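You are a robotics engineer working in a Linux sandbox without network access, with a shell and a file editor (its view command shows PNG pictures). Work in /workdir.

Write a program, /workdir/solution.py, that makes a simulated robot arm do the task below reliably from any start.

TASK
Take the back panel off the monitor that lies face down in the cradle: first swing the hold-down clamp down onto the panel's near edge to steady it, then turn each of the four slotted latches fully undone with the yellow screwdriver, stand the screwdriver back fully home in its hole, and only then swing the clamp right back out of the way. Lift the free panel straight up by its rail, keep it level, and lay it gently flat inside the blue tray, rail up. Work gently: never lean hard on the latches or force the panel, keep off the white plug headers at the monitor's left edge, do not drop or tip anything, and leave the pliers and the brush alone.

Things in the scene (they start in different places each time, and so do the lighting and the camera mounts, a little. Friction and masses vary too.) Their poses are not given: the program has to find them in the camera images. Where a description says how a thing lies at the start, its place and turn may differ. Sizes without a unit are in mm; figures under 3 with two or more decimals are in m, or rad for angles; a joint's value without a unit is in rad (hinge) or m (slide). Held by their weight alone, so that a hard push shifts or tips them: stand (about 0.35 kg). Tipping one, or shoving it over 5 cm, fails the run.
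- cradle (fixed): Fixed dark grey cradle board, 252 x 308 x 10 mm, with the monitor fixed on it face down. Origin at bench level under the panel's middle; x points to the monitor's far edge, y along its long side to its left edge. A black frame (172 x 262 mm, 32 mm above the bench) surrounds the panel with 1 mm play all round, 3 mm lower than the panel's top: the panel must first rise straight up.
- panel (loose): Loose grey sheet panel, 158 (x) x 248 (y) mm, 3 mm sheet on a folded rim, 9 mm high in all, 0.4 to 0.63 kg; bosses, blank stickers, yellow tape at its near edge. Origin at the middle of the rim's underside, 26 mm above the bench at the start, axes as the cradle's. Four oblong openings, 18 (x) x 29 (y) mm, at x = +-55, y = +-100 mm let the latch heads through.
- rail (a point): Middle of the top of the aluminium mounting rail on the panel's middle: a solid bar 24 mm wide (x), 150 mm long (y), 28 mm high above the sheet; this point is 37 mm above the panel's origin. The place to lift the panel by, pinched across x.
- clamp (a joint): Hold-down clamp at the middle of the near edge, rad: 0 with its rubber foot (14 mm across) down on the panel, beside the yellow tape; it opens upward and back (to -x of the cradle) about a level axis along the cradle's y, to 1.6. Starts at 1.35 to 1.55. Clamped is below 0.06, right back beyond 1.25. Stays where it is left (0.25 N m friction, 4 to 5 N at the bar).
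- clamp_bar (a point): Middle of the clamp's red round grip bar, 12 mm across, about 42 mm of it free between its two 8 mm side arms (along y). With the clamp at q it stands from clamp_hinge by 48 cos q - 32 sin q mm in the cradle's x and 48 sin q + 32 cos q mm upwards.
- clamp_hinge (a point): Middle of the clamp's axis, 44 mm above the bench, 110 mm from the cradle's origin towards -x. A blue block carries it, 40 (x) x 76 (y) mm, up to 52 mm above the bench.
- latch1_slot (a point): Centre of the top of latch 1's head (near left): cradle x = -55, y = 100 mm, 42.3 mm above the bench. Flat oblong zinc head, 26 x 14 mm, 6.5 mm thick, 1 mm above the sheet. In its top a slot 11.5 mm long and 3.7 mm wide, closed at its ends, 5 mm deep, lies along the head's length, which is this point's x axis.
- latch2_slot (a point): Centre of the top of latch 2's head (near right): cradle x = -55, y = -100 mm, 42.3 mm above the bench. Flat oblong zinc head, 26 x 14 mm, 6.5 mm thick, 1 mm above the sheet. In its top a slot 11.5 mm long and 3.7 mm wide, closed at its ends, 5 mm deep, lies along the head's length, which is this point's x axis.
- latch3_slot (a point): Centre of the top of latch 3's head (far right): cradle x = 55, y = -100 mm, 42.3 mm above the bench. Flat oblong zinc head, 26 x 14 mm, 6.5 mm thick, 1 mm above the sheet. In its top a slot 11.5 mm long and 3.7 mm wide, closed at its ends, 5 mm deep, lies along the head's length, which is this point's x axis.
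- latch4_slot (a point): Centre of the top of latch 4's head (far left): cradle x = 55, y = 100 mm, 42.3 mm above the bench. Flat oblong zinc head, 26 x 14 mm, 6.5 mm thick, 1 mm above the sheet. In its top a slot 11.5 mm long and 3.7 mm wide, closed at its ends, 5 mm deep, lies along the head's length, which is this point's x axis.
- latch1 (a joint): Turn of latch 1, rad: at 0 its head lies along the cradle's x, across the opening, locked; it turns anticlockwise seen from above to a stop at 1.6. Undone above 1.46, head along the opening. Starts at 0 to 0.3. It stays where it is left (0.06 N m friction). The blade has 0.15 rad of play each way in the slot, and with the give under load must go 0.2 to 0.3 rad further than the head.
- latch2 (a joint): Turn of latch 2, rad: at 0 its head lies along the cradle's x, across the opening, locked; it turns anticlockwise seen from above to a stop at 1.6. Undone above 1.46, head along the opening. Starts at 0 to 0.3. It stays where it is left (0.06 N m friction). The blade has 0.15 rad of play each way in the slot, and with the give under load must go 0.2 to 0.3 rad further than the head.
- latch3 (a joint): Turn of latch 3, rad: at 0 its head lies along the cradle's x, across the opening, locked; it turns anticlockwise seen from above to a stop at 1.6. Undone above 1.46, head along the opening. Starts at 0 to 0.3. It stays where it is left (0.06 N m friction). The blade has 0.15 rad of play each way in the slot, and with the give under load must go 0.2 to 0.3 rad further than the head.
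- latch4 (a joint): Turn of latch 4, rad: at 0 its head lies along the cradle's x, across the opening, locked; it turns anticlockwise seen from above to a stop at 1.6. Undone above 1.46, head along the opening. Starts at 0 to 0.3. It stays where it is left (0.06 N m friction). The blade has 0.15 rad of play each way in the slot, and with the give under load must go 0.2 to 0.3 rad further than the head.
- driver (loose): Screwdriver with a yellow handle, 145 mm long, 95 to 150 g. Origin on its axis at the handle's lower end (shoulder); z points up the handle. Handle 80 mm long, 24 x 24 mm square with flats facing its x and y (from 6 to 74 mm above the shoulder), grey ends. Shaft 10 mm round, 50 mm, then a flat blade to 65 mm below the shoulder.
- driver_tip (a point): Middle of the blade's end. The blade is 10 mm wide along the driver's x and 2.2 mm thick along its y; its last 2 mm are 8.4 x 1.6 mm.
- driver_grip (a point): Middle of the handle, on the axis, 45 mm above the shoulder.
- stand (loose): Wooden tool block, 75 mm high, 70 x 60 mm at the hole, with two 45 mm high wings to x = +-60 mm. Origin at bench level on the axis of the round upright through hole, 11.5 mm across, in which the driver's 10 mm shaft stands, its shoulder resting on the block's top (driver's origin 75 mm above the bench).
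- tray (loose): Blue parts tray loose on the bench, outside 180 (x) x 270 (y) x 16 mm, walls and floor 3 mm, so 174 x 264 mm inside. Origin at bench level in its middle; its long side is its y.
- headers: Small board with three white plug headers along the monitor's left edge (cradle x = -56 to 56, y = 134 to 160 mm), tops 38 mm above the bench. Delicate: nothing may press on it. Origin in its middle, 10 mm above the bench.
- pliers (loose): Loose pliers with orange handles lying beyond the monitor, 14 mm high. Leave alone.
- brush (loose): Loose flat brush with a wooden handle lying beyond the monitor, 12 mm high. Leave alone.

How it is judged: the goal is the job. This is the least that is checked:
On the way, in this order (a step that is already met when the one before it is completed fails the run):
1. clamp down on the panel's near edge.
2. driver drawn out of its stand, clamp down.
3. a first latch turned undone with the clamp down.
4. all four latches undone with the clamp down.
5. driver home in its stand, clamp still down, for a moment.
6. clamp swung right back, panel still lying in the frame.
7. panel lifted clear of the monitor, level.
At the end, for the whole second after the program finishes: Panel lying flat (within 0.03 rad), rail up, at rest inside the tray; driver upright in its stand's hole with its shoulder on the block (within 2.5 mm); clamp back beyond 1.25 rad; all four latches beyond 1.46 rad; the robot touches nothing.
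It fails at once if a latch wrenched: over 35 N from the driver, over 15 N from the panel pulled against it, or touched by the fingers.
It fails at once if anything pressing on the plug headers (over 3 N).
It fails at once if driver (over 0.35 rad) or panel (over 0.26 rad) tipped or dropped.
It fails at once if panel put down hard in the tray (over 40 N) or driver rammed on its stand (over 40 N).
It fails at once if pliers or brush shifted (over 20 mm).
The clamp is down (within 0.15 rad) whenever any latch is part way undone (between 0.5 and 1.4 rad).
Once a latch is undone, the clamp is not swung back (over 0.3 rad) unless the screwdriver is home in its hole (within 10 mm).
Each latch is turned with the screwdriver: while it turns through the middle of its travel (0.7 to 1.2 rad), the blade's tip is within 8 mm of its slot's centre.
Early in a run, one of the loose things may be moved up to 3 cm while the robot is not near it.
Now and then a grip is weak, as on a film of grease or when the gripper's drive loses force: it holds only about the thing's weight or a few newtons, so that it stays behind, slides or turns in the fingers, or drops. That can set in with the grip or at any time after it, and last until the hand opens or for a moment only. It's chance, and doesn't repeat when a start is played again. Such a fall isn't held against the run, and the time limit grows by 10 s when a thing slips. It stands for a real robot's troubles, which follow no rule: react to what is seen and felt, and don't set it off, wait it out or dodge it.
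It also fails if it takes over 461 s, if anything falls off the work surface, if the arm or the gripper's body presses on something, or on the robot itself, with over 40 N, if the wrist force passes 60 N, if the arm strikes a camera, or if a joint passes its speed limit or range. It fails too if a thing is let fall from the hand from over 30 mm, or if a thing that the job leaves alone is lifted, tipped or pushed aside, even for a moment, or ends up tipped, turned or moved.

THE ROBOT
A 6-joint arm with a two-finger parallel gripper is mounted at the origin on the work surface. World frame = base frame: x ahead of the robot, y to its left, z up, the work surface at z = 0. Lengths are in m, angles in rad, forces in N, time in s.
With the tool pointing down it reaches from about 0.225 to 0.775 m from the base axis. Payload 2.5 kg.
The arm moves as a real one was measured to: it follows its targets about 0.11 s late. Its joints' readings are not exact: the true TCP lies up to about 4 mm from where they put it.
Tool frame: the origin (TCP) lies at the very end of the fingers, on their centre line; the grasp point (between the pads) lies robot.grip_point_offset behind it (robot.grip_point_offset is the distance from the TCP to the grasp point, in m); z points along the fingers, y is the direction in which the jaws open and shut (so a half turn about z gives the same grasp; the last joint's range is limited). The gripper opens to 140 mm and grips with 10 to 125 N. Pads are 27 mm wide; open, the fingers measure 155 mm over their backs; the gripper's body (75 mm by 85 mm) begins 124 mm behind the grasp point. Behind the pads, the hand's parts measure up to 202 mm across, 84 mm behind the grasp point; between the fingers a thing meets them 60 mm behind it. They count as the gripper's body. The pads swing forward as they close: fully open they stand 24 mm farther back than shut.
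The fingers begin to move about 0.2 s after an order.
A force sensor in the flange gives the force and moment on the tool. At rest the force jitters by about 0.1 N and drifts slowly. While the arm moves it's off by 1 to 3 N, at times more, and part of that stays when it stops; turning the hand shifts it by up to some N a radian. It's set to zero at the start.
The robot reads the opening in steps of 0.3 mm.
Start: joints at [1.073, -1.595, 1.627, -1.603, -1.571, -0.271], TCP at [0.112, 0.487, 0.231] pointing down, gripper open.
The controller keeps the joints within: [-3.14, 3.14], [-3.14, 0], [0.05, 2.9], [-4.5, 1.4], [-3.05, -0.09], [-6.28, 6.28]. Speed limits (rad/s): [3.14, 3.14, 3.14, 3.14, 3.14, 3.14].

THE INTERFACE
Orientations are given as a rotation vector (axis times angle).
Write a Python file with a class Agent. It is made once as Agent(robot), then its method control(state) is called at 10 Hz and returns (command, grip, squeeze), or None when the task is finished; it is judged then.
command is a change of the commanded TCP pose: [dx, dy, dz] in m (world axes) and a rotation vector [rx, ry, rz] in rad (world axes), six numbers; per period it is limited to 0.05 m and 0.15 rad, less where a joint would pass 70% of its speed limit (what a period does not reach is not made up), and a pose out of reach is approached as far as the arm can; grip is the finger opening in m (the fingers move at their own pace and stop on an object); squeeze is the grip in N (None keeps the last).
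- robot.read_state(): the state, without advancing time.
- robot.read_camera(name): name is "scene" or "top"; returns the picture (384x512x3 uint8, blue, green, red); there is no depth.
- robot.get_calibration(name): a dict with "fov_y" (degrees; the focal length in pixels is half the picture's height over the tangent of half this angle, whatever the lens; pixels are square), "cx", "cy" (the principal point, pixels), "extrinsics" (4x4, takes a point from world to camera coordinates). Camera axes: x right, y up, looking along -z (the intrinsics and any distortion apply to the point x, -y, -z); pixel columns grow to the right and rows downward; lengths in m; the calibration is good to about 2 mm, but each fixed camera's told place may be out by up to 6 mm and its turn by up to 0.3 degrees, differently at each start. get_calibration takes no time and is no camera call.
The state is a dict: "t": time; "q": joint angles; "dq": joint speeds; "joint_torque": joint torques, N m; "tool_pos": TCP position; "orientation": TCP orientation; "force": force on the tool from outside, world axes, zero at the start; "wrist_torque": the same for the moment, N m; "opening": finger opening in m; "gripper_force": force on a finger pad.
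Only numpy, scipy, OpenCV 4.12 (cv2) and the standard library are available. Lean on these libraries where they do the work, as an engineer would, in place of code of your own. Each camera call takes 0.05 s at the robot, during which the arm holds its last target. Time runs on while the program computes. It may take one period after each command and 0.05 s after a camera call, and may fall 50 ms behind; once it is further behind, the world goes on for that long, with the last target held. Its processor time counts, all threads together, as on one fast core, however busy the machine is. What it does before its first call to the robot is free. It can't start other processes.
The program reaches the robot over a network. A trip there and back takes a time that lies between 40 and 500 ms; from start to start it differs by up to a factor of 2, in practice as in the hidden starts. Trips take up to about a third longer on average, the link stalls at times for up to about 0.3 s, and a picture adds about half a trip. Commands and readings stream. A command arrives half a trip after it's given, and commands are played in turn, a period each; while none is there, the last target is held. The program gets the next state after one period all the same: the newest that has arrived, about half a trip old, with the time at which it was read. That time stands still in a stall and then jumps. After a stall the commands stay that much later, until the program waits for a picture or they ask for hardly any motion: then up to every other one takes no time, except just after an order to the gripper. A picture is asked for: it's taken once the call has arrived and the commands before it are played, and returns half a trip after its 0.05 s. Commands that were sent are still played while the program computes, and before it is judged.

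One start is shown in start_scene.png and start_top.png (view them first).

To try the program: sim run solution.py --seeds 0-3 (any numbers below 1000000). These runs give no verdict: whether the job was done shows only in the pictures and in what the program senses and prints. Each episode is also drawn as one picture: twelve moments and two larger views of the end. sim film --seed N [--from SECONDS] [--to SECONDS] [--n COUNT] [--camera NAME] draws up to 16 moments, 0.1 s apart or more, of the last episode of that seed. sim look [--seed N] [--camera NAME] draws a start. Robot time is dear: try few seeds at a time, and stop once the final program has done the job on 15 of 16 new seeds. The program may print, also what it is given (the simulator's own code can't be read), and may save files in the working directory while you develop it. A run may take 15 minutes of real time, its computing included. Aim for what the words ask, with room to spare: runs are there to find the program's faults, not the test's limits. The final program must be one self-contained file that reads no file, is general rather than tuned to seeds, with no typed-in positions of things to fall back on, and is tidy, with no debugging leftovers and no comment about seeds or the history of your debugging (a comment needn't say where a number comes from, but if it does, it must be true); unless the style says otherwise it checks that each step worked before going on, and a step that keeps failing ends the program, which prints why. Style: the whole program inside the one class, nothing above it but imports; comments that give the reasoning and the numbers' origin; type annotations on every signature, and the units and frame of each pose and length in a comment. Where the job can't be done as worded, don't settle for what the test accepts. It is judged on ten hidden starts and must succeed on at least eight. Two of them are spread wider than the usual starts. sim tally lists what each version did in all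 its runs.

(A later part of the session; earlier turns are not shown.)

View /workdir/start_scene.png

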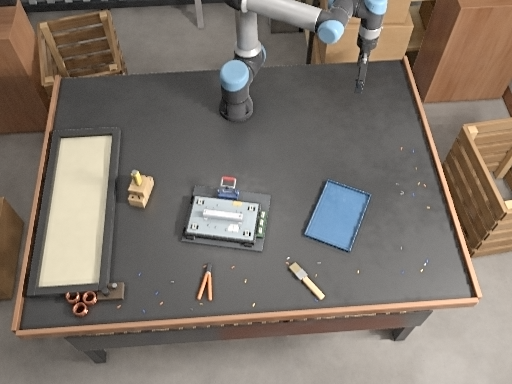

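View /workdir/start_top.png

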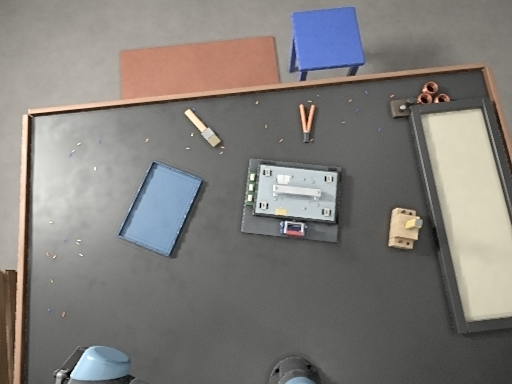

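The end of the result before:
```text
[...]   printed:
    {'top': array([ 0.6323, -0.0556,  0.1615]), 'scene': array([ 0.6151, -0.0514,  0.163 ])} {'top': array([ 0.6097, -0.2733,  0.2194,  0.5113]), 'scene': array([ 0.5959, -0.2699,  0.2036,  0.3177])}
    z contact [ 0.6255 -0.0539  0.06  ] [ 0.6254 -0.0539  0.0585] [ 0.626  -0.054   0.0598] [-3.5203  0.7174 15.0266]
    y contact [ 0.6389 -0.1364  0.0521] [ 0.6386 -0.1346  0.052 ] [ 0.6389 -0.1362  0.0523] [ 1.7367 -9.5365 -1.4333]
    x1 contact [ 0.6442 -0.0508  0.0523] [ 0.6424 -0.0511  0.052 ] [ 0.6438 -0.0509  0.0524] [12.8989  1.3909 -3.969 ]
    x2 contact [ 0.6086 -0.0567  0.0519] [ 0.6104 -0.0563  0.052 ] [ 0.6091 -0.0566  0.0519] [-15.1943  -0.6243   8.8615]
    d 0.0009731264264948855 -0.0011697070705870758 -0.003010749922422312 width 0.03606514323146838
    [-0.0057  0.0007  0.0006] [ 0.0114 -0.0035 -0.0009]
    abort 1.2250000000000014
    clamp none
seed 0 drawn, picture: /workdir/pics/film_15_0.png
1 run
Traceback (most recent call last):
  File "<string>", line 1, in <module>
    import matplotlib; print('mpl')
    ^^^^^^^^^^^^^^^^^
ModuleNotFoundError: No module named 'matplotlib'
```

View /workdir/pics/film_15_0.png

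```bash
cd /workdir; python3 -c "
import pickle,numpy as np
np.set_printoptions(precision=2,suppress=True,linewidth=200)
L,pics,cal=pickle.load(open('data/exp.pkl','rb'))
for i,(tag,p,y,s) in enumerate(L):
  if tag in('z','x1','clamp') or (tag=='go' and i<70 and i%2==0): print(tag,'%.2f'%s['t'],p*1000,s['tool_pos']*1000,s['force'],s['wrist_torque'],'%.1f'%(s['opening']*1000))
"
```

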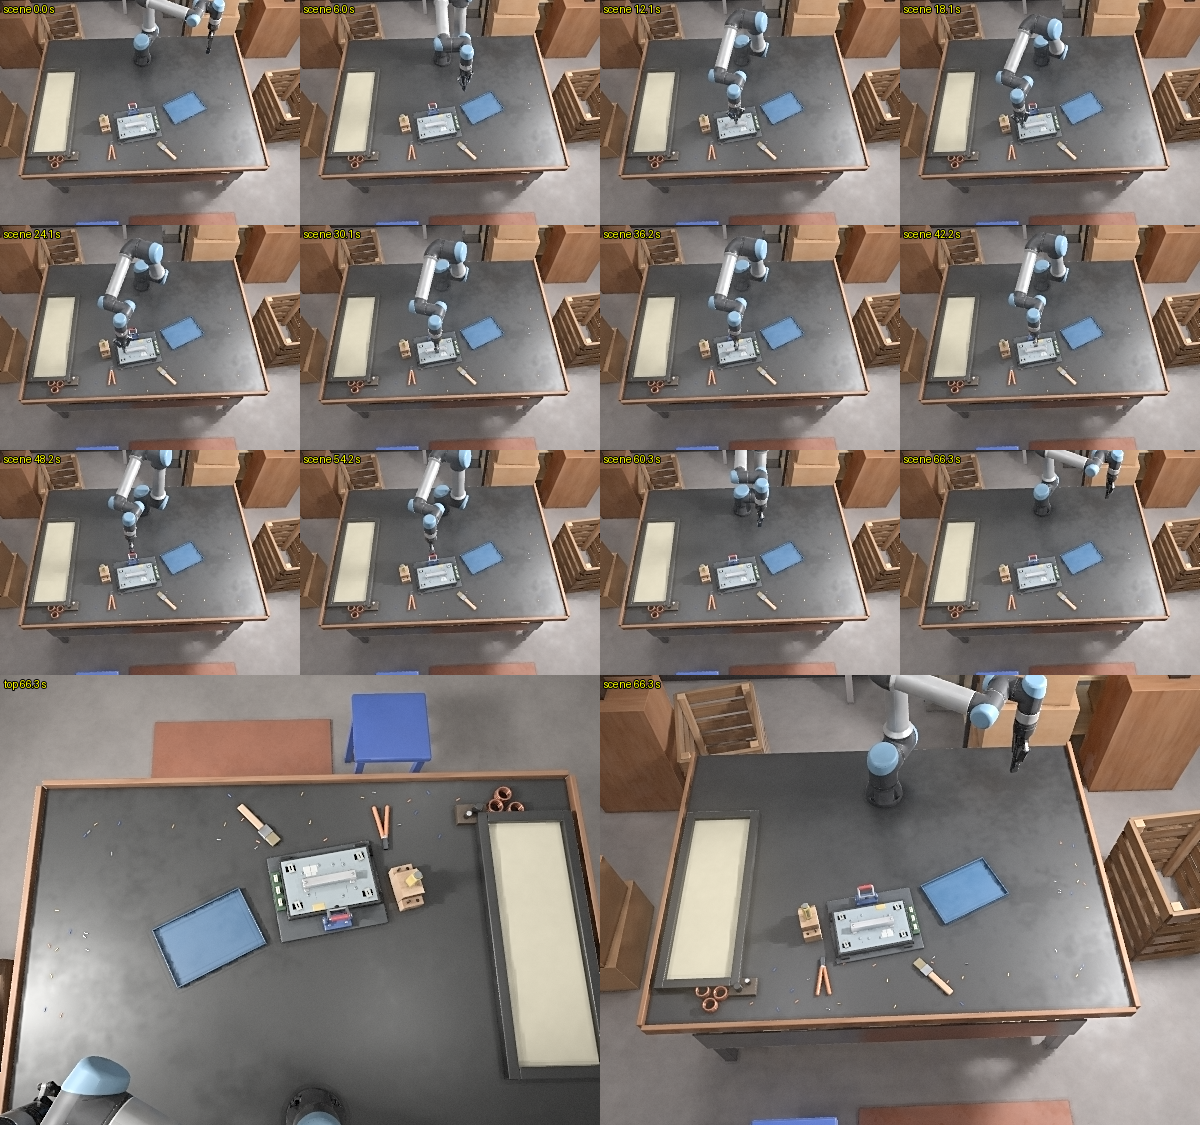

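```text
go 0.00 [112.9  486.71 231.12] [112.43 487.2  231.2 ] [0. 0. 0.] [-0. -0.  0.] 140.0
go 2.43 [116.54 482.87 230.55] [112.43 487.2  231.2 ] [-0.08 -0.09  0.02] [-0.   -0.01  0.  ] 140.0
go 2.63 [123.58 475.44 229.43] [112.5  487.14 231.19] [-0.17  0.27  0.14] [ 0.01  0.01 -0.  ] 140.0
go 2.83 [133.74 464.73 227.83] [114.17 485.36 230.92] [-0.16  0.48 -0.36] [0.03 0.02 0.  ] 121.7
go 3.03 [146.76 451.   225.77] [119.22 480.02 230.09] [ 0.27  0.16 -0.34] [ 0.04 -0.01 -0.  ] 71.9
go 3.23 [162.37 434.53 223.29] [127.58 471.25 228.81] [-0.01 -0.15 -0.51] [0.03 0.02 0.  ] 21.7
go 3.43 [180.31 415.61 220.45] [138.95 459.28 227.01] [-0.76  0.43  0.03] [0.03 0.03 0.  ] 0.0
go 3.63 [200.31 394.51 217.29] [153.08 444.43 224.79] [-0.63 -0.33 -1.79] [-0.    0.   -0.01] 0.0
go 3.83 [222.11 371.52 213.84] [169.68 426.94 222.17] [ 0.53 -0.23  0.37] [ 0.02  0.01 -0.01] 0.0
go 4.03 [245.43 346.92 210.15] [188.51 407.13 219.2 ] [-0.42  0.79  0.43] [ 0.03 -0.   -0.01] 0.0
go 4.23 [270.02 320.99 206.26] [209.28 385.25 215.92] [ 0.85 -1.3   0.22] [-0.   -0.02  0.  ] 0.0
go 4.43 [295.6  294.01 202.21] [231.73 361.6  212.36] [ 0.4   0.51 -0.16] [ 0.03 -0.03 -0.  ] 0.0
go 4.63 [321.92 266.25 198.04] [255.61 336.46 208.59] [ 1.49  0.21 -0.52] [-0.01 -0.01 -0.01] 0.0
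go 4.83 [348.7 238.  193.8] [280.63 310.11 204.62] [ 1.57 -0.54 -0.73] [-0.   -0.05 -0.02] 0.0
go 5.03 [375.68 209.54 189.53] [306.52 282.81 200.52] [ 2.4  -1.02 -0.37] [-0.01 -0.06 -0.02] 0.0
go 5.23 [402.59 181.16 185.27] [333.04 254.85 196.29] [ 2.54 -1.65 -0.38] [-0.01 -0.06 -0.03] 0.0
go 5.43 [429.17 153.12 181.06] [359.91 226.51 192.08] [ 2.14 -1.56 -0.64] [-0.05 -0.07 -0.01] 0.0
go 5.63 [455.16 125.71 176.95] [386.87 198.07 187.82] [ 1.24 -0.55 -0.27] [-0.02 -0.08 -0.02] 0.0
go 5.83 [480.28  99.22 172.98] [413.65 169.8  183.59] [ 3.29 -1.98 -0.75] [-0.03 -0.09 -0.04] 0.0
go 6.03 [504.27  73.92 169.18] [439.99 142.   179.43] [ 3.25 -1.57 -0.05] [-0.05 -0.1  -0.03] 0.0
go 6.23 [526.86  50.09 165.6 ] [465.62 114.93 175.37] [ 1.93 -2.81 -0.14] [-0.07 -0.1  -0.02] 0.0
go 6.43 [547.79  28.01 162.29] [490.28  88.89 171.47] [ 2.56 -2.4  -0.7 ] [-0.08 -0.11 -0.03] 0.0
go 6.63 [566.79   7.97 159.28] [513.7   64.15 167.75] [ 3.06 -2.36 -0.23] [-0.07 -0.12 -0.03] 0.0
go 6.83 [583.6   -9.76 156.62] [535.61  40.99 164.27] [ 3.85 -3.24 -0.22] [-0.1  -0.12 -0.03] 0.0
go 7.03 [597.95 -24.89 154.35] [555.75  19.71 161.07] [ 4.38 -4.36 -0.36] [-0.12 -0.13 -0.03] 0.0
go 7.23 [609.57 -37.15 152.51] [573.87   0.58 158.2 ] [ 4.   -2.04 -0.79] [-0.1  -0.14 -0.04] 0.0
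go 7.43 [618.2  -46.26 151.14] [589.66 -16.12 155.67] [ 3.83 -3.37 -0.42] [-0.15 -0.15 -0.04] 0.0
go 7.63 [623.58 -51.93 150.29] [602.91 -30.11 153.56] [ 3.58 -3.3  -0.63] [-0.11 -0.14 -0.04] 0.0
go 7.83 [625.43 -53.88 150.  ] [613.31 -41.11 151.9 ] [ 3.9  -3.43  0.19] [-0.12 -0.14 -0.05] 0.0
go 8.03 [625.43 -53.88 137.97] [620.61 -48.83 150.74] [ 3.83 -4.11 -0.4 ] [-0.13 -0.14 -0.05] 0.0
go 8.23 [625.43 -53.88 111.5 ] [624.57 -53.   150.1 ] [ 3.75 -4.02  0.42] [-0.14 -0.13 -0.04] 0.0
go 8.43 [625.43 -53.88  85.03] [625.52 -53.9  146.6 ] [ 3.18 -4.62  1.08] [-0.12 -0.13 -0.04] 0.0
go 8.63 [625.43 -53.88  73.  ] [625.62 -53.93 127.58] [ 3.93 -5.28 -0.67] [-0.13 -0.13 -0.04] 0.0
z 8.73 [625.43 -53.88  73.  ] [625.57 -53.92 113.98] [ 5.27 -3.64  0.57] [-0.12 -0.15 -0.05] 0.0
z 8.83 [625.43 -53.88  73.  ] [625.49 -53.9  100.06] [ 3.56 -3.76 -0.79] [-0.11 -0.12 -0.05] 0.0
z 8.93 [625.43 -53.88  73.  ] [625.39 -53.87  87.63] [ 2.33 -4.18 -0.3 ] [-0.13 -0.11 -0.03] 0.0
z 9.03 [625.43 -53.88  73.  ] [625.27 -53.84  78.48] [ 3.59 -5.06  0.16] [-0.15 -0.11 -0.04] 0.0
z 9.13 [625.43 -53.88  73.  ] [625.29 -53.85  74.08] [ 3.72 -4.12 -0.39] [-0.13 -0.11 -0.04] 0.0
z 9.23 [625.43 -53.88  73.  ] [625.34 -53.86  73.07] [ 3.68 -4.05  0.07] [-0.11 -0.13 -0.05] 0.0
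z 9.33 [625.43 -53.88  73.  ] [625.41 -53.87  73.  ] [ 3.88 -3.88  0.35] [-0.12 -0.13 -0.05] 0.0
z 9.43 [625.43 -53.88  73.  ] [625.42 -53.88  73.  ] [ 4.06 -4.26  0.38] [-0.12 -0.12 -0.04] 0.0
z 9.53 [625.43 -53.88  73.  ] [625.42 -53.87  73.  ] [ 4.09 -4.19  0.09] [-0.11 -0.13 -0.04] 0.0
z 9.63 [625.43 -53.88  73.  ] [625.42 -53.88  73.  ] [ 3.95 -3.86  0.23] [-0.12 -0.13 -0.04] 0.0
z 9.73 [625.43 -53.88  72.7 ] [625.43 -53.88  73.  ] [ 3.76 -3.89  0.21] [-0.12 -0.13 -0.04] 0.0
z 9.83 [625.43 -53.88  72.4 ] [625.42 -53.87  73.  ] [ 3.75 -4.27  0.48] [-0.12 -0.13 -0.03] 0.0
z 9.93 [625.43 -53.88  72.1 ] [625.42 -53.88  73.  ] [ 3.61 -3.96  0.19] [-0.13 -0.13 -0.05] 0.0
z 10.03 [625.43 -53.88  71.8 ] [625.43 -53.88  73.  ] [ 4.   -4.05  0.22] [-0.13 -0.12 -0.04] 0.0
z 10.13 [625.43 -53.88  71.5 ] [625.43 -53.88  72.97] [ 4.16 -4.25  0.29] [-0.12 -0.12 -0.04] 0.0
z 10.23 [625.43 -53.88  71.25] [625.43 -53.88  72.75] [ 3.82 -4.18  0.32] [-0.14 -0.13 -0.05] 0.0
z 10.33 [625.43 -53.88  70.95] [625.43 -53.87  72.45] [ 4.16 -4.19  0.13] [-0.13 -0.13 -0.05] 0.0
z 10.43 [625.43 -53.88  70.66] [625.42 -53.87  72.16] [ 4.12 -4.38  0.18] [-0.13 -0.13 -0.05] 0.0
z 10.53 [625.43 -53.88  70.36] [625.42 -53.88  71.85] [ 4.08 -3.97  0.18] [-0.12 -0.13 -0.04] 0.0
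z 10.63 [625.43 -53.88  70.06] [625.43 -53.88  71.56] [ 4.14 -4.27  0.62] [-0.12 -0.13 -0.04] 0.0
z 10.73 [625.43 -53.88  69.79] [625.42 -53.88  71.29] [ 3.95 -4.16  0.09] [-0.12 -0.14 -0.05] 0.0
z 10.83 [625.43 -53.88  69.51] [625.43 -53.88  71.01] [ 3.82 -4.13  0.61] [-0.12 -0.13 -0.04] 0.0
z 10.93 [625.43 -53.88  69.21] [625.42 -53.88  70.7 ] [ 4.06 -4.12  0.23] [-0.11 -0.12 -0.03] 0.0
z 11.03 [625.43 -53.88  68.91] [625.42 -53.88  70.41] [ 3.95 -4.08  0.35] [-0.12 -0.13 -0.05] 0.0
z 11.13 [625.43 -53.88  68.62] [625.43 -53.87  70.12] [ 3.95 -4.47  0.01] [-0.12 -0.12 -0.05] 0.0
z 11.23 [625.43 -53.88  68.34] [625.42 -53.88  69.84] [ 3.85 -3.73 -0.13] [-0.13 -0.12 -0.04] 0.0
z 11.33 [625.43 -53.88  68.05] [625.42 -53.88  69.55] [ 3.35 -4.15 -0.22] [-0.14 -0.11 -0.04] 0.0
z 11.43 [625.43 -53.88  67.76] [625.42 -53.88  69.26] [ 3.62 -3.67 -0.26] [-0.12 -0.11 -0.05] 0.0
z 11.53 [625.43 -53.88  67.47] [625.43 -53.87  68.97] [ 3.36 -4.1   0.19] [-0.13 -0.11 -0.04] 0.0
z 11.63 [625.43 -53.88  67.17] [625.42 -53.88  68.67] [ 3.34 -4.12  0.3 ] [-0.13 -0.11 -0.04] 0.0
z 11.73 [625.43 -53.88  66.89] [625.42 -53.87  68.39] [ 4.12 -4.01 -0.18] [-0.12 -0.12 -0.05] 0.0
z 11.83 [625.43 -53.88  66.6 ] [625.42 -53.87  68.1 ] [ 3.79 -4.   -0.33] [-0.13 -0.12 -0.03] 0.0
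z 11.93 [625.43 -53.88  66.3 ] [625.42 -53.88  67.8 ] [ 4.42 -4.02 -0.16] [-0.12 -0.14 -0.04] 0.0
z 12.03 [625.43 -53.88  66.02] [625.42 -53.88  67.52] [ 4.23 -4.34 -0.5 ] [-0.12 -0.15 -0.04] 0.0
z 12.13 [625.43 -53.88  65.73] [625.42 -53.88  67.23] [ 4.04 -4.07 -0.55] [-0.13 -0.13 -0.05] 0.0
z 12.23 [625.43 -53.88  65.44] [625.42 -53.88  66.94] [ 4.2  -3.75 -0.28] [-0.13 -0.13 -0.04] 0.0
z 12.33 [625.43 -53.88  65.15] [625.42 -53.88  66.65] [ 4.17 -3.51  0.13] [-0.11 -0.13 -0.04] 0.0
z 12.43 [625.43 -53.88  64.86] [625.42 -53.88  66.36] [ 3.64 -3.55 -0.15] [-0.12 -0.13 -0.05] 0.0
z 12.53 [625.43 -53.88  64.57] [625.42 -53.87  66.07] [ 4.13 -3.36  0.02] [-0.11 -0.14 -0.03] 0.0
z 12.63 [625.43 -53.88  64.27] [625.42 -53.87  65.77] [ 3.9  -3.52  0.31] [-0.12 -0.13 -0.05] 0.0
z 12.73 [625.43 -53.88  63.99] [625.42 -53.88  65.49] [ 3.82 -3.65 -0.17] [-0.11 -0.14 -0.04] 0.0
z 12.83 [625.43 -53.88  63.7 ] [625.42 -53.87  65.2 ] [ 4.31 -3.62  0.15] [-0.11 -0.15 -0.04] 0.0
z 12.93 [625.43 -53.88  63.41] [625.42 -53.88  64.91] [ 4.06 -3.63 -0.06] [-0.11 -0.14 -0.04] 0.0
z 13.03 [625.43 -53.88  63.13] [625.42 -53.88  64.63] [ 4.41 -3.89  0.15] [-0.12 -0.15 -0.05] 0.0
z 13.13 [625.43 -53.88  62.83] [625.42 -53.88  64.33] [ 4.23 -3.75  0.48] [-0.12 -0.15 -0.04] 0.0
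z 13.23 [625.43 -53.88  62.54] [625.43 -53.88  64.04] [ 4.42 -3.83  0.01] [-0.12 -0.15 -0.04] 0.0
z 13.33 [625.43 -53.88  62.25] [625.42 -53.88  63.75] [ 3.86 -4.07 -0.07] [-0.12 -0.13 -0.04] 0.0
z 13.43 [625.43 -53.88  61.96] [625.42 -53.88  63.46] [ 3.45 -3.79  0.34] [-0.12 -0.12 -0.04] 0.0
z 13.53 [625.43 -53.88  61.68] [625.42 -53.88  63.18] [ 3.75 -3.6  -0.03] [-0.12 -0.13 -0.03] 0.0
z 13.63 [625.43 -53.88  61.38] [625.42 -53.88  62.88] [ 3.74 -4.09  0.12] [-0.13 -0.13 -0.03] 0.0
z 13.73 [625.43 -53.88  61.09] [625.42 -53.87  62.59] [ 4.12 -3.98  0.23] [-0.13 -0.13 -0.04] 0.0
z 13.83 [625.43 -53.88  60.8 ] [625.42 -53.88  62.3 ] [ 3.57 -4.2  -0.03] [-0.13 -0.13 -0.05] 0.0
z 13.93 [625.43 -53.88  60.52] [625.42 -53.88  62.02] [ 3.75 -3.71  0.4 ] [-0.12 -0.12 -0.04] 0.0
z 14.03 [625.43 -53.88  60.22] [625.42 -53.88  61.72] [ 3.54 -3.51  0.32] [-0.11 -0.12 -0.05] 0.0
z 14.13 [625.43 -53.88  59.94] [625.42 -53.87  61.44] [ 3.76 -3.68  0.05] [-0.1  -0.13 -0.04] 0.0
z 14.23 [625.43 -53.88  59.65] [625.42 -53.88  61.15] [ 3.47 -3.88  0.45] [-0.11 -0.11 -0.04] 0.0
z 14.33 [625.43 -53.88  59.35] [625.42 -53.88  60.85] [ 3.61 -3.8   0.17] [-0.13 -0.12 -0.04] 0.0
z 14.43 [625.43 -53.88  59.07] [625.42 -53.88  60.57] [ 3.72 -4.37 -0.35] [-0.12 -0.12 -0.04] 0.0
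z 14.53 [625.43 -53.88  58.78] [625.42 -53.88  60.28] [ 4.01 -4.01  0.54] [-0.12 -0.12 -0.04] 0.0
z 14.63 [625.43 -53.88  58.54] [625.44 -53.88  60.04] [ 2.5  -4.24  2.61] [-0.04  0.26 -0.05] 0.0
z 14.73 [625.43 -53.88  58.54] [625.51 -53.9   59.99] [ 1.95 -3.7   5.55] [ 0.03  0.53 -0.05] 0.0
z 14.83 [625.43 -53.88  58.54] [625.63 -53.93  59.94] [ 1.03 -3.67  8.06] [ 0.07  0.71 -0.03] 0.0
z 14.93 [625.43 -53.88  58.54] [625.75 -53.97  59.89] [ 1.03 -3.51 10.62] [ 0.12  0.89 -0.04] 0.0
z 15.03 [625.43 -53.88  58.54] [625.88 -54.    59.85] [ 0.54 -3.48 13.34] [ 0.16  1.04 -0.05] 0.0
z 15.13 [625.43 -53.88  58.54] [625.98 -54.03  59.83] [ 0.07 -3.12 15.  ] [ 0.19  1.15 -0.05] 0.0
z 15.23 [625.43 -53.88  58.54] [626.   -54.04  59.82] [ 0.11 -3.84 14.93] [ 0.2   1.16 -0.05] 0.0
z 15.33 [625.43 -53.88  58.54] [626.   -54.04  59.82] [ 0.07 -3.19 15.03] [ 0.19  1.17 -0.05] 0.0
z 15.43 [625.43 -53.88  58.54] [626.   -54.04  59.83] [-0.19 -3.16 15.03] [ 0.19  1.17 -0.03] 0.0
z 15.53 [625.43 -53.88  58.54] [626.   -54.04  59.82] [-0.1  -3.3  14.95] [ 0.19  1.17 -0.04] 0.0
z 15.63 [625.43 -53.88  58.54] [626.   -54.04  59.82] [ 0.09 -3.23 14.84] [ 0.19  1.17 -0.05] 0.0
z 15.73 [625.43 -53.88  58.54] [626.   -54.04  59.82] [-0.15 -3.22 15.  ] [ 0.18  1.17 -0.05] 0.0
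z 15.83 [625.43 -53.88  58.54] [626.   -54.04  59.82] [-0.07 -3.1  15.16] [ 0.18  1.17 -0.05] 0.0
z 15.93 [625.43 -53.88  61.65] [626.   -54.04  59.82] [ 0.24 -3.17 15.24] [ 0.18  1.17 -0.05] 0.0
z 16.03 [625.43 -53.88  67.43] [626.   -54.04  59.82] [-0.02 -3.44 15.08] [ 0.18  1.17 -0.04] 0.0
z 16.13 [625.43 -53.88  70.54] [626.   -54.04  59.83] [-0.22 -3.38 15.06] [ 0.19  1.17 -0.03] 0.0
x1 27.83 [658.98 -48.39  51.99] [664.32 -47.63  72.6 ] [-3.11  0.61 -0.06] [0.02 0.09 0.  ] -0.0
x1 27.93 [658.98 -48.39  51.99] [663.11 -47.77  67.73] [-3.35 -0.51  0.12] [ 0.03  0.1  -0.  ] -0.0
x1 28.03 [658.98 -48.39  51.99] [661.42 -48.    61.38] [-2.14  0.44  0.78] [0.02 0.1  0.01] -0.0
x1 28.13 [658.98 -48.39  51.99] [659.89 -48.21  55.75] [-2.53  0.96 -0.28] [0.02 0.11 0.  ] -0.0
x1 28.23 [658.98 -48.39  51.99] [659.12 -48.34  52.77] [-2.72  0.01 -1.12] [ 0.01  0.1  -0.  ] -0.0
x1 28.33 [658.98 -48.39  51.99] [658.95 -48.37  52.05] [-2.19  0.27 -0.3 ] [0.02 0.08 0.  ] -0.0
x1 28.43 [658.98 -48.39  51.99] [658.97 -48.39  51.99] [-2.33  0.35 -0.27] [ 0.03  0.07 -0.  ] -0.0
x1 28.53 [658.98 -48.39  51.99] [658.97 -48.39  51.99] [-2.03  0.31  0.14] [0.03 0.09 0.  ] -0.0
x1 28.63 [658.98 -48.39  51.99] [658.97 -48.39  51.99] [-2.09  0.13 -0.02] [ 0.02  0.08 -0.01] -0.0
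x1 28.73 [658.98 -48.39  51.99] [658.97 -48.39  51.99] [-2.14  0.33 -0.32] [0.01 0.08 0.01] -0.0
x1 28.83 [658.59 -48.46  51.99] [658.97 -48.39  51.99] [-1.99  0.31 -0.25] [0.01 0.08 0.  ] -0.0
x1 28.93 [658.19 -48.52  51.99] [658.97 -48.39  51.98] [-2.21  0.19 -0.28] [ 0.01  0.08 -0.  ] -0.0
x1 29.03 [657.8  -48.58  51.99] [658.97 -48.38  51.98] [-2.19 -0.02 -0.05] [0.02 0.08 0.01] -0.0
x1 29.13 [657.4  -48.65  51.99] [658.97 -48.39  51.98] [-2.52  0.02  0.05] [0.02 0.07 0.01] -0.0
x1 29.23 [657.01 -48.71  51.99] [658.93 -48.4   51.99] [-2.12  0.17 -0.26] [0.01 0.07 0.  ] -0.0
x1 29.33 [656.67 -48.77  51.99] [658.63 -48.44  51.98] [-2.21  0.02  0.14] [0.03 0.06 0.01] -0.0
x1 29.43 [656.29 -48.83  51.99] [658.25 -48.5   51.98] [-2.22  0.   -0.03] [0.02 0.07 0.01] -0.0
x1 29.53 [655.89 -48.9   51.99] [657.86 -48.57  51.99] [-2.45  0.54 -0.7 ] [ 0.02  0.08 -0.01] -0.0
x1 29.63 [655.5  -48.96  51.99] [657.47 -48.63  51.99] [-2.38  0.09 -0.84] [ 0.02  0.08 -0.01] -0.0
x1 29.73 [655.11 -49.02  51.99] [657.08 -48.7   51.99] [-1.99  0.31 -0.42] [ 0.03  0.07 -0.  ] -0.0
x1 29.83 [654.75 -49.08  51.99] [656.71 -48.76  51.98] [-2.2   0.54 -0.68] [0.03 0.07 0.  ] -0.0
x1 29.93 [654.38 -49.14  51.99] [656.35 -48.82  51.99] [-2.13  0.65 -0.37] [ 0.03  0.08 -0.  ] -0.0
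x1 30.03 [653.99 -49.21  51.99] [655.95 -48.89  51.99] [-2.17  0.35 -0.29] [ 0.04  0.07 -0.  ] -0.0
x1 30.13 [653.6  -49.27  51.99] [655.56 -48.94  51.99] [-2.29  0.37 -0.31] [ 0.03  0.07 -0.01] -0.0
x1 30.15 [653.53 -49.28  51.99] [655.5  -48.95  51.98] [-2.22  0.17 -0.03] [ 0.02  0.08 -0.  ] -0.0
x1 30.33 [653.14 -49.35  51.99] [654.81 -49.07  51.99] [-2.1   0.37  0.05] [ 0.02  0.06 -0.01] -0.0
x1 30.43 [652.74 -49.41  51.99] [654.48 -49.12  51.99] [-1.73 -0.11 -0.22] [ 0.03  0.06 -0.  ] -0.0
x1 30.53 [652.42 -49.46  51.99] [654.38 -49.14  51.99] [-1.52  0.34  0.08] [ 0.02  0.06 -0.01] -0.0
x1 30.63 [652.24 -49.49  51.99] [654.2  -49.17  51.99] [-1.84  0.04 -0.28] [0.03 0.05 0.  ] -0.0
x1 30.73 [651.88 -49.55  51.99] [653.85 -49.23  51.99] [-1.73  0.41  0.03] [0.03 0.05 0.  ] -0.0
x1 30.83 [651.49 -49.62  51.99] [653.41 -49.3   51.99] [-1.34  0.56  0.19] [ 0.03  0.06 -0.  ] -0.0
x1 30.93 [651.1  -49.68  51.99] [653.   -49.37  51.99] [-1.82  0.25  0.27] [0.02 0.08 0.  ] -0.0
x1 31.03 [650.7  -49.75  51.99] [652.64 -49.43  51.99] [-2.11 -0.02  0.08] [ 0.01  0.06 -0.01] -0.0
x1 31.13 [650.4  -49.79  51.99] [652.37 -49.47  51.99] [-1.98 -0.01  0.14] [0.03 0.07 0.01] -0.0
x1 31.23 [650.13 -49.84  51.99] [652.1  -49.51  51.99] [-1.25  0.55 -0.02] [0.02 0.06 0.01] -0.0
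x1 31.33 [649.78 -49.9   51.99] [651.74 -49.57  51.99] [-1.49  0.23  0.18] [ 0.02  0.06 -0.  ] -0.0
x1 31.43 [649.39 -49.96  51.99] [651.35 -49.63  51.99] [-1.62 -0.15 -0.2 ] [ 0.03  0.07 -0.01] -0.0
x1 31.53 [649.   -50.02  51.99] [650.96 -49.7   51.99] [-1.58  0.18  0.03] [ 0.03  0.07 -0.01] -0.0
x1 31.63 [648.64 -50.08  51.99] [650.61 -49.75  51.99] [-1.86  0.09  0.  ] [ 0.01  0.07 -0.  ] -0.0
x1 31.73 [648.35 -50.13  51.99] [650.31 -49.81  51.99] [-1.53  0.32  0.35] [0.02 0.07 0.  ] -0.0
x1 31.83 [648.04 -50.18  51.99] [650.   -49.85  51.99] [-1.7   0.35 -0.  ] [ 0.03  0.06 -0.01] -0.0
x1 31.93 [647.68 -50.24  51.99] [649.64 -49.92  51.99] [-1.79  0.12 -0.19] [0.01 0.06 0.  ] -0.0
x1 32.03 [647.29 -50.3   51.99] [649.26 -49.98  51.99] [-1.58  0.23  0.18] [ 0.03  0.06 -0.01] -0.0
x1 32.13 [646.91 -50.36  51.99] [648.88 -50.03  51.99] [-1.76  0.19  0.1 ] [ 0.01  0.07 -0.  ] -0.0
x1 32.23 [646.58 -50.42  51.99] [648.55 -50.09  51.99] [-1.81  0.27 -0.15] [ 0.02  0.06 -0.  ] -0.0
x1 32.33 [646.27 -50.47  51.99] [648.24 -50.14  51.99] [-1.95  0.22  0.07] [ 0.02  0.08 -0.01] -0.0
x1 32.43 [645.95 -50.52  51.99] [647.91 -50.2   51.99] [-1.8   0.15 -0.31] [0.03 0.06 0.01] -0.0
x1 32.53 [645.58 -50.58  51.99] [647.54 -50.26  51.99] [-1.81  0.13 -0.48] [0.03 0.07 0.01] -0.0
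x1 32.63 [645.2  -50.64  51.99] [647.16 -50.32  51.99] [-1.75 -0.5  -0.22] [0.01 0.07 0.02] -0.0
x1 32.73 [644.84 -50.7   51.99] [646.8  -50.38  51.99] [-2.06 -0.13  0.03] [ 0.02  0.08 -0.  ] -0.0
x1 32.83 [644.51 -50.76  51.99] [646.48 -50.44  51.99] [-2.4  -0.06  0.2 ] [ 0.02  0.09 -0.  ] -0.0
x1 32.93 [644.26 -50.8   51.99] [646.22 -50.47  52.01] [-1.82 -0.3   0.05] [ 0.04 -0.15  0.01] -0.0
x1 33.03 [643.92 -50.85  51.99] [645.89 -50.53  52.  ] [-1.86 -0.05  0.02] [ 0.02 -0.16  0.01] -0.0
x1 33.13 [643.55 -50.91  51.99] [645.52 -50.59  52.  ] [-1.31  0.42 -0.28] [ 0.04 -0.16  0.01] -0.0
x1 33.23 [643.18 -50.97  51.99] [645.15 -50.65  52.  ] [-1.31  0.08  0.31] [ 0.03 -0.17  0.01] -0.0
x1 33.33 [642.84 -51.03  51.99] [644.8  -50.71  52.  ] [-1.42  0.34 -0.23] [ 0.03 -0.18  0.  ] -0.0
x1 33.43 [642.63 -51.06  51.99] [644.6  -50.74  52.02] [ 0.61  0.22 -0.76] [ 0.07 -0.72  0.03] -0.0
x1 33.53 [642.51 -51.08  51.99] [644.48 -50.75  52.03] [ 2.04  0.48 -1.93] [ 0.13 -1.35  0.03] -0.0
x1 33.63 [642.37 -51.11  51.99] [644.33 -50.78  52.12] [ 3.52  1.03 -2.  ] [ 0.23 -1.81  0.05] -0.0
x1 33.73 [642.37 -51.11  51.99] [644.18 -50.81  52.26] [ 4.75  1.47 -1.43] [ 0.32 -2.26  0.05] -0.0
x1 33.83 [642.37 -51.11  51.99] [644.04 -50.84  52.4 ] [ 6.54  1.48 -1.1 ] [ 0.41 -2.71  0.05] -0.0
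x1 33.93 [642.37 -51.11  51.99] [643.93 -50.85  52.43] [ 7.81  1.36 -2.72] [ 0.43 -3.41  0.08] -0.0
x1 34.03 [642.37 -51.11  51.99] [643.87 -50.86  52.44] [ 8.93  1.46 -3.32] [ 0.44 -3.79  0.08] -0.0
x1 34.13 [642.37 -51.11  51.99] [643.82 -50.87  52.45] [10.16  1.31 -4.02] [ 0.45 -4.12  0.08] -0.0
x1 34.23 [642.37 -51.11  51.99] [643.8  -50.87  52.45] [10.87  1.6  -4.23] [ 0.46 -4.28  0.08] -0.0
x1 34.33 [642.37 -51.11  51.99] [643.79 -50.86  52.44] [10.82  1.61 -4.34] [ 0.46 -4.29  0.08] -0.0
x1 34.43 [642.37 -51.11  51.99] [643.79 -50.86  52.44] [10.69  1.7  -4.06] [ 0.45 -4.3   0.08] -0.0
x1 34.53 [642.37 -51.11  51.99] [643.79 -50.86  52.44] [10.53  1.21 -4.15] [ 0.46 -4.29  0.07] -0.0
x1 34.63 [642.37 -51.11  51.99] [643.79 -50.86  52.44] [10.67  1.45 -4.15] [ 0.45 -4.28  0.07] -0.0
x1 34.73 [642.37 -51.11  51.99] [643.79 -50.86  52.44] [10.67  1.21 -4.2 ] [ 0.46 -4.29  0.07] -0.0
x1 34.83 [642.37 -51.11  51.99] [643.79 -50.86  52.45] [10.88  1.45 -3.9 ] [ 0.46 -4.28  0.08] -0.0
clamp 46.83 [467.31 -80.92  76.03] [467.53 -80.99 110.28] [-2.41  0.2   0.66] [ 0.02  0.08 -0.  ] -0.0
clamp 46.93 [467.31 -80.92  76.03] [467.45 -80.99 102.3 ] [-2.03  1.2   0.43] [ 0.03  0.09 -0.  ] -0.0
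clamp 47.03 [467.31 -80.92  76.03] [467.38 -80.96  92.91] [-2.43  0.48 -0.27] [0.05 0.07 0.01] -0.0
clamp 47.13 [467.31 -80.92  76.03] [467.29 -80.92  84.24] [-2.3   0.5   0.39] [ 0.03  0.07 -0.02] -0.0
clamp 47.23 [467.31 -80.92  76.03] [467.18 -80.87  78.53] [-2.35  0.78 -0.49] [ 0.03  0.08 -0.01] -0.0
clamp 47.33 [467.31 -80.92  76.03] [467.19 -80.87  76.36] [-2.53  0.21  0.52] [0.02 0.11 0.  ] -0.0
clamp 47.43 [467.31 -80.92  76.03] [467.26 -80.9   76.06] [-2.45  0.21  0.3 ] [0.02 0.11 0.01] -0.0
clamp 47.53 [467.31 -80.92  76.03] [467.29 -80.92  76.03] [-2.66 -0.37  0.29] [0.03 0.1  0.  ] -0.0
clamp 47.63 [467.31 -80.92  76.03] [467.29 -80.92  76.03] [-2.66  0.08  0.34] [ 0.02  0.1  -0.  ] -0.0
clamp 47.73 [468.55 -80.72  76.85] [467.29 -80.91  76.03] [-2.84  0.    0.33] [ 0.02  0.1  -0.  ] -0.0
clamp 47.83 [469.81 -80.51  77.64] [467.3  -80.92  76.03] [-2.87  0.03  0.26] [0.03 0.09 0.  ] -0.0
clamp 47.93 [471.08 -80.3   78.4 ] [467.3  -80.92  76.03] [-2.43  0.28  0.52] [ 0.02  0.1  -0.  ] -0.0
clamp 48.03 [472.38 -80.09  79.13] [467.3  -80.92  76.03] [-2.57 -0.06  0.22] [ 0.02  0.11 -0.  ] -0.0
clamp 48.13 [473.7  -79.88  79.83] [467.3  -80.91  76.03] [-2.6  -0.2   0.53] [0.03 0.11 0.  ] -0.0
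clamp 48.23 [475.03 -79.66  80.5 ] [467.8  -80.79  76.37] [-3.02 -0.23  0.14] [0.01 0.11 0.  ] -0.0
clamp 48.33 [476.38 -79.44  81.13] [468.96 -80.64  77.12] [-2.32 -0.43  0.5 ] [0.01 0.1  0.  ] -0.0
clamp 48.43 [477.74 -79.21  81.73] [470.21 -80.44  77.89] [-2.2  -0.06 -0.46] [0.01 0.08 0.  ] -0.0
clamp 48.53 [479.12 -78.99  82.3 ] [471.49 -80.24  78.63] [-3.03 -0.18 -0.17] [ 0.01  0.1  -0.  ] -0.0
clamp 48.63 [480.51 -78.76  82.83] [472.8  -80.02  79.36] [-2.33 -0.51 -0.49] [ 0.01  0.08 -0.  ] -0.0
clamp 48.73 [481.91 -78.53  83.33] [474.12 -79.8   80.04] [-2.21  0.31 -0.24] [ 0.04  0.09 -0.01] -0.0
clamp 48.83 [483.33 -78.3   83.8 ] [474.93 -79.63  80.41] [-6.75 -0.86 -1.57] [-0.43  1.5   0.01] -0.0
clamp 48.93 [484.76 -78.07  84.23] [476.07 -79.48  81.02] [-9.08 -0.56  2.2 ] [-0.27  2.45  0.03] -0.0
clamp 49.03 [486.19 -77.83  84.63] [477.35 -79.29  81.72] [-11.8   -0.28   6.43] [-0.13  3.29  0.03] -0.0
clamp 49.13 [487.64 -77.59  84.99] [478.67 -79.1   82.43] [-15.19   0.23  10.89] [0.02 4.11 0.04] -0.0
clamp 49.23 [487.64 -77.59  84.99] [480.04 -78.91  83.12] [-17.67   1.41  14.61] [0.21 4.85 0.03] -0.0
clamp 49.33 [487.64 -77.59  84.99] [481.55 -78.72  83.7 ] [-15.76   0.8   13.49] [0.04 4.5  0.03] -0.0
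clamp 49.43 [487.64 -77.59  84.99] [483.11 -78.52  84.12] [-12.45  -1.04   8.6 ] [-0.27  3.24  0.03] -0.0
clamp 49.53 [487.64 -77.59  84.99] [484.61 -78.3   84.5 ] [-11.7   -1.2    7.74] [-0.33  2.98  0.03] -0.0
clamp 49.63 [487.64 -77.59  84.99] [486.09 -78.07  84.87] [-10.43  -1.22   6.43] [-0.37  2.72  0.03] -0.0
clamp 49.73 [487.64 -77.59  84.99] [486.98 -77.94  85.08] [-9.77 -0.98  6.44] [-0.41  2.53  0.03] -0.0
clamp 49.83 [487.64 -77.59  84.99] [487.1  -77.92  85.1 ] [-9.86 -1.41  6.4 ] [-0.43  2.55  0.03] -0.0
clamp 49.93 [487.64 -77.59  84.99] [487.12 -77.92  85.11] [-10.06  -1.34   6.33] [-0.43  2.55  0.03] -0.0
clamp 50.03 [487.64 -77.59  84.99] [487.13 -77.92  85.11] [-10.09  -1.53   6.21] [-0.43  2.54  0.02] -0.0
clamp 50.13 [487.64 -77.59  84.99] [487.13 -77.92  85.11] [-9.64 -1.21  6.06] [-0.44  2.55  0.03] -0.0
clamp 50.23 [487.84 -77.56  84.99] [487.13 -77.92  85.11] [-9.71 -1.43  6.45] [-0.42  2.54  0.02] -0.0
clamp 50.33 [488.04 -77.53  84.99] [487.13 -77.92  85.11] [-9.97 -1.44  6.45] [-0.43  2.54  0.02] -0.0
clamp 50.43 [488.23 -77.5   84.99] [487.13 -77.92  85.11] [-10.32  -1.47   6.04] [-0.42  2.54  0.02] -0.0
clamp 50.53 [488.43 -77.47  84.99] [487.13 -77.92  85.11] [-9.95 -1.34  6.01] [-0.43  2.55  0.02] -0.0
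clamp 50.63 [488.63 -77.43  84.99] [487.13 -77.92  85.11] [-9.57 -1.42  6.33] [-0.43  2.54  0.03] -0.0
clamp 50.73 [488.71 -77.42  84.99] [487.21 -77.91  85.13] [-10.52  -1.37   7.05] [-0.4   2.64  0.03] -0.0
clamp 50.73 [488.71 -77.42  84.99] [487.21 -77.91  85.13] [-10.52  -1.37   7.05] [-0.4   2.64  0.03] -0.0
clamp 50.93 [488.91 -77.39  84.99] [487.6  -77.84  85.13] [-9.94 -1.38  5.72] [-0.44  2.48  0.03] -0.0
clamp 51.03 [489.1  -77.36  84.99] [487.79 -77.8   85.1 ] [-9.88 -1.32  6.19] [-0.44  2.47  0.02] -0.0
clamp 51.13 [489.3  -77.32  84.99] [487.95 -77.78  85.1 ] [-9.98 -1.62  5.71] [-0.45  2.46  0.02] -0.0
clamp 51.23 [489.5  -77.29  84.99] [488.1  -77.75  85.11] [-10.39  -1.21   6.45] [-0.4   2.54  0.03] -0.0
clamp 51.33 [489.7  -77.26  84.99] [488.2  -77.74  85.15] [-9.9  -1.26  6.8 ] [-0.39  2.56  0.03] -0.0
clamp 51.43 [489.76 -77.25  84.99] [488.26 -77.74  85.15] [-10.45  -1.22   6.98] [-0.36  2.62  0.02] -0.0
clamp 51.53 [489.93 -77.22  84.99] [488.43 -77.7   85.14] [-9.71 -1.18  5.52] [-0.42  2.38  0.03] -0.0
clamp 51.63 [490.12 -77.19  84.99] [488.62 -77.66  85.1 ] [-9.4  -0.84  5.62] [-0.42  2.37  0.02] -0.0
clamp 51.73 [490.31 -77.16  84.99] [488.81 -77.63  85.1 ] [-9.3  -1.28  5.51] [-0.43  2.34  0.03] -0.0
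clamp 51.83 [490.51 -77.13  84.99] [489.02 -77.6   85.1 ] [-9.47 -1.56  5.58] [-0.43  2.33  0.02] -0.0
clamp 51.93 [490.69 -77.1   84.99] [489.19 -77.57  85.09] [-9.38 -1.55  5.21] [-0.42  2.33  0.02] -0.0
clamp 52.03 [490.81 -77.08  84.99] [489.3  -77.55  85.1 ] [-9.42 -1.45  5.71] [-0.4   2.39  0.03] -0.0
clamp 52.13 [490.97 -77.05  84.99] [489.47 -77.52  85.14] [-10.12  -1.46   6.82] [-0.37  2.49  0.03] -0.0
clamp 52.23 [491.16 -77.02  84.99] [489.66 -77.5   85.16] [-10.06  -1.33   6.47] [-0.36  2.49  0.02] -0.0
clamp 52.33 [491.36 -76.99  84.99] [489.86 -77.46  85.15] [-9.86 -1.47  5.99] [-0.38  2.42  0.04] -0.0
clamp 52.43 [491.56 -76.95  84.99] [490.06 -77.44  85.16] [-9.72 -1.44  5.64] [-0.37  2.33  0.04] -0.0
clamp 52.53 [491.73 -76.93  84.99] [490.23 -77.4   85.14] [-10.05  -1.75   5.9 ] [-0.39  2.4   0.03] -0.0
clamp 52.63 [491.88 -76.9   84.99] [490.38 -77.38  85.15] [-9.47 -1.73  5.7 ] [-0.4   2.34  0.03] -0.0
clamp 52.73 [492.04 -76.88  84.99] [490.54 -77.35  85.15] [-9.4  -1.89  5.14] [-0.38  2.31  0.03] -0.0
clamp 52.83 [492.23 -76.84  84.99] [490.73 -77.32  85.15] [-9.03 -1.69  5.45] [-0.38  2.3   0.04] -0.0
clamp 52.93 [492.43 -76.81  84.99] [490.93 -77.29  85.15] [-9.43 -1.77  5.8 ] [-0.39  2.3   0.03] -0.0
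clamp 53.03 [492.62 -76.78  84.99] [491.13 -77.26  85.15] [-9.21 -1.62  6.  ] [-0.38  2.31  0.03] -0.0
clamp 53.13 [492.8  -76.75  84.99] [491.3  -77.23  85.15] [-8.98 -1.64  5.83] [-0.36  2.23  0.03] -0.0
clamp 53.23 [492.96 -76.73  84.99] [491.46 -77.2   85.15] [-8.89 -1.29  5.81] [-0.37  2.24  0.02] -0.0
clamp 53.33 [493.13 -76.7   84.99] [491.63 -77.18  85.15] [-8.96 -1.32  5.86] [-0.37  2.25  0.03] -0.0
clamp 53.43 [493.32 -76.67  84.99] [491.82 -77.14  85.15] [-9.24 -1.01  6.32] [-0.37  2.24  0.03] -0.0
clamp 53.53 [493.52 -76.63  84.99] [492.02 -77.11  85.14] [-9.01 -1.49  5.78] [-0.37  2.23  0.01] -0.0
clamp 53.63 [493.71 -76.6   84.99] [492.21 -77.08  85.14] [-9.   -1.19  5.78] [-0.39  2.2   0.02] -0.0
clamp 53.73 [493.89 -76.57  84.99] [492.39 -77.04  85.14] [-8.9  -1.61  5.46] [-0.38  2.19  0.02] -0.0
clamp 53.83 [494.06 -76.54  84.99] [492.56 -77.01  85.14] [-9.43 -1.57  5.6 ] [-0.38  2.18  0.03] -0.0
clamp 53.93 [494.24 -76.52  84.99] [492.73 -76.98  85.14] [-8.97 -1.66  5.58] [-0.38  2.12  0.03] -0.0
clamp 54.03 [494.42 -76.49  84.99] [492.92 -76.95  85.13] [-8.98 -1.37  5.53] [-0.37  2.11  0.04] -0.0
clamp 54.13 [494.62 -76.45  84.99] [493.12 -76.92  85.13] [-8.9  -1.69  5.64] [-0.38  2.1   0.02] -0.0
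clamp 54.23 [494.81 -76.42  84.99] [493.31 -76.88  85.13] [-8.71 -1.75  6.02] [-0.39  2.11  0.02] -0.0
clamp 54.33 [495.   -76.39  84.99] [493.49 -76.85  85.13] [-8.78 -1.37  5.48] [-0.37  2.1   0.03] -0.0
clamp 54.43 [495.18 -76.36  84.99] [493.67 -76.83  85.13] [-8.78 -0.73  6.29] [-0.36  2.1   0.02] -0.0
clamp 54.53 [495.36 -76.33  84.99] [493.85 -76.8   85.13] [-8.73 -0.7   5.66] [-0.35  2.04  0.02] -0.0
clamp 54.63 [495.54 -76.3   84.99] [494.04 -76.76  85.13] [-8.84 -1.14  5.99] [-0.35  2.07  0.02] -0.0
clamp 54.73 [495.74 -76.27  84.99] [494.23 -76.73  85.12] [-8.97 -0.76  5.65] [-0.35  2.05  0.02] -0.0
clamp 54.83 [495.93 -76.24  84.99] [494.43 -76.7   85.13] [-8.36 -0.82  5.6 ] [-0.33  2.    0.03] -0.0
clamp 54.93 [496.12 -76.21  84.99] [494.62 -76.66  85.12] [-8.58 -0.7   5.49] [-0.34  2.04  0.01] -0.0
clamp 55.03 [496.31 -76.18  84.99] [494.8  -76.63  85.12] [-8.96 -0.43  5.63] [-0.34  2.03  0.02] -0.0
clamp 55.13 [496.49 -76.15  84.99] [494.98 -76.6   85.12] [-8.67 -1.25  5.08] [-0.32  1.96  0.03] -0.0
```

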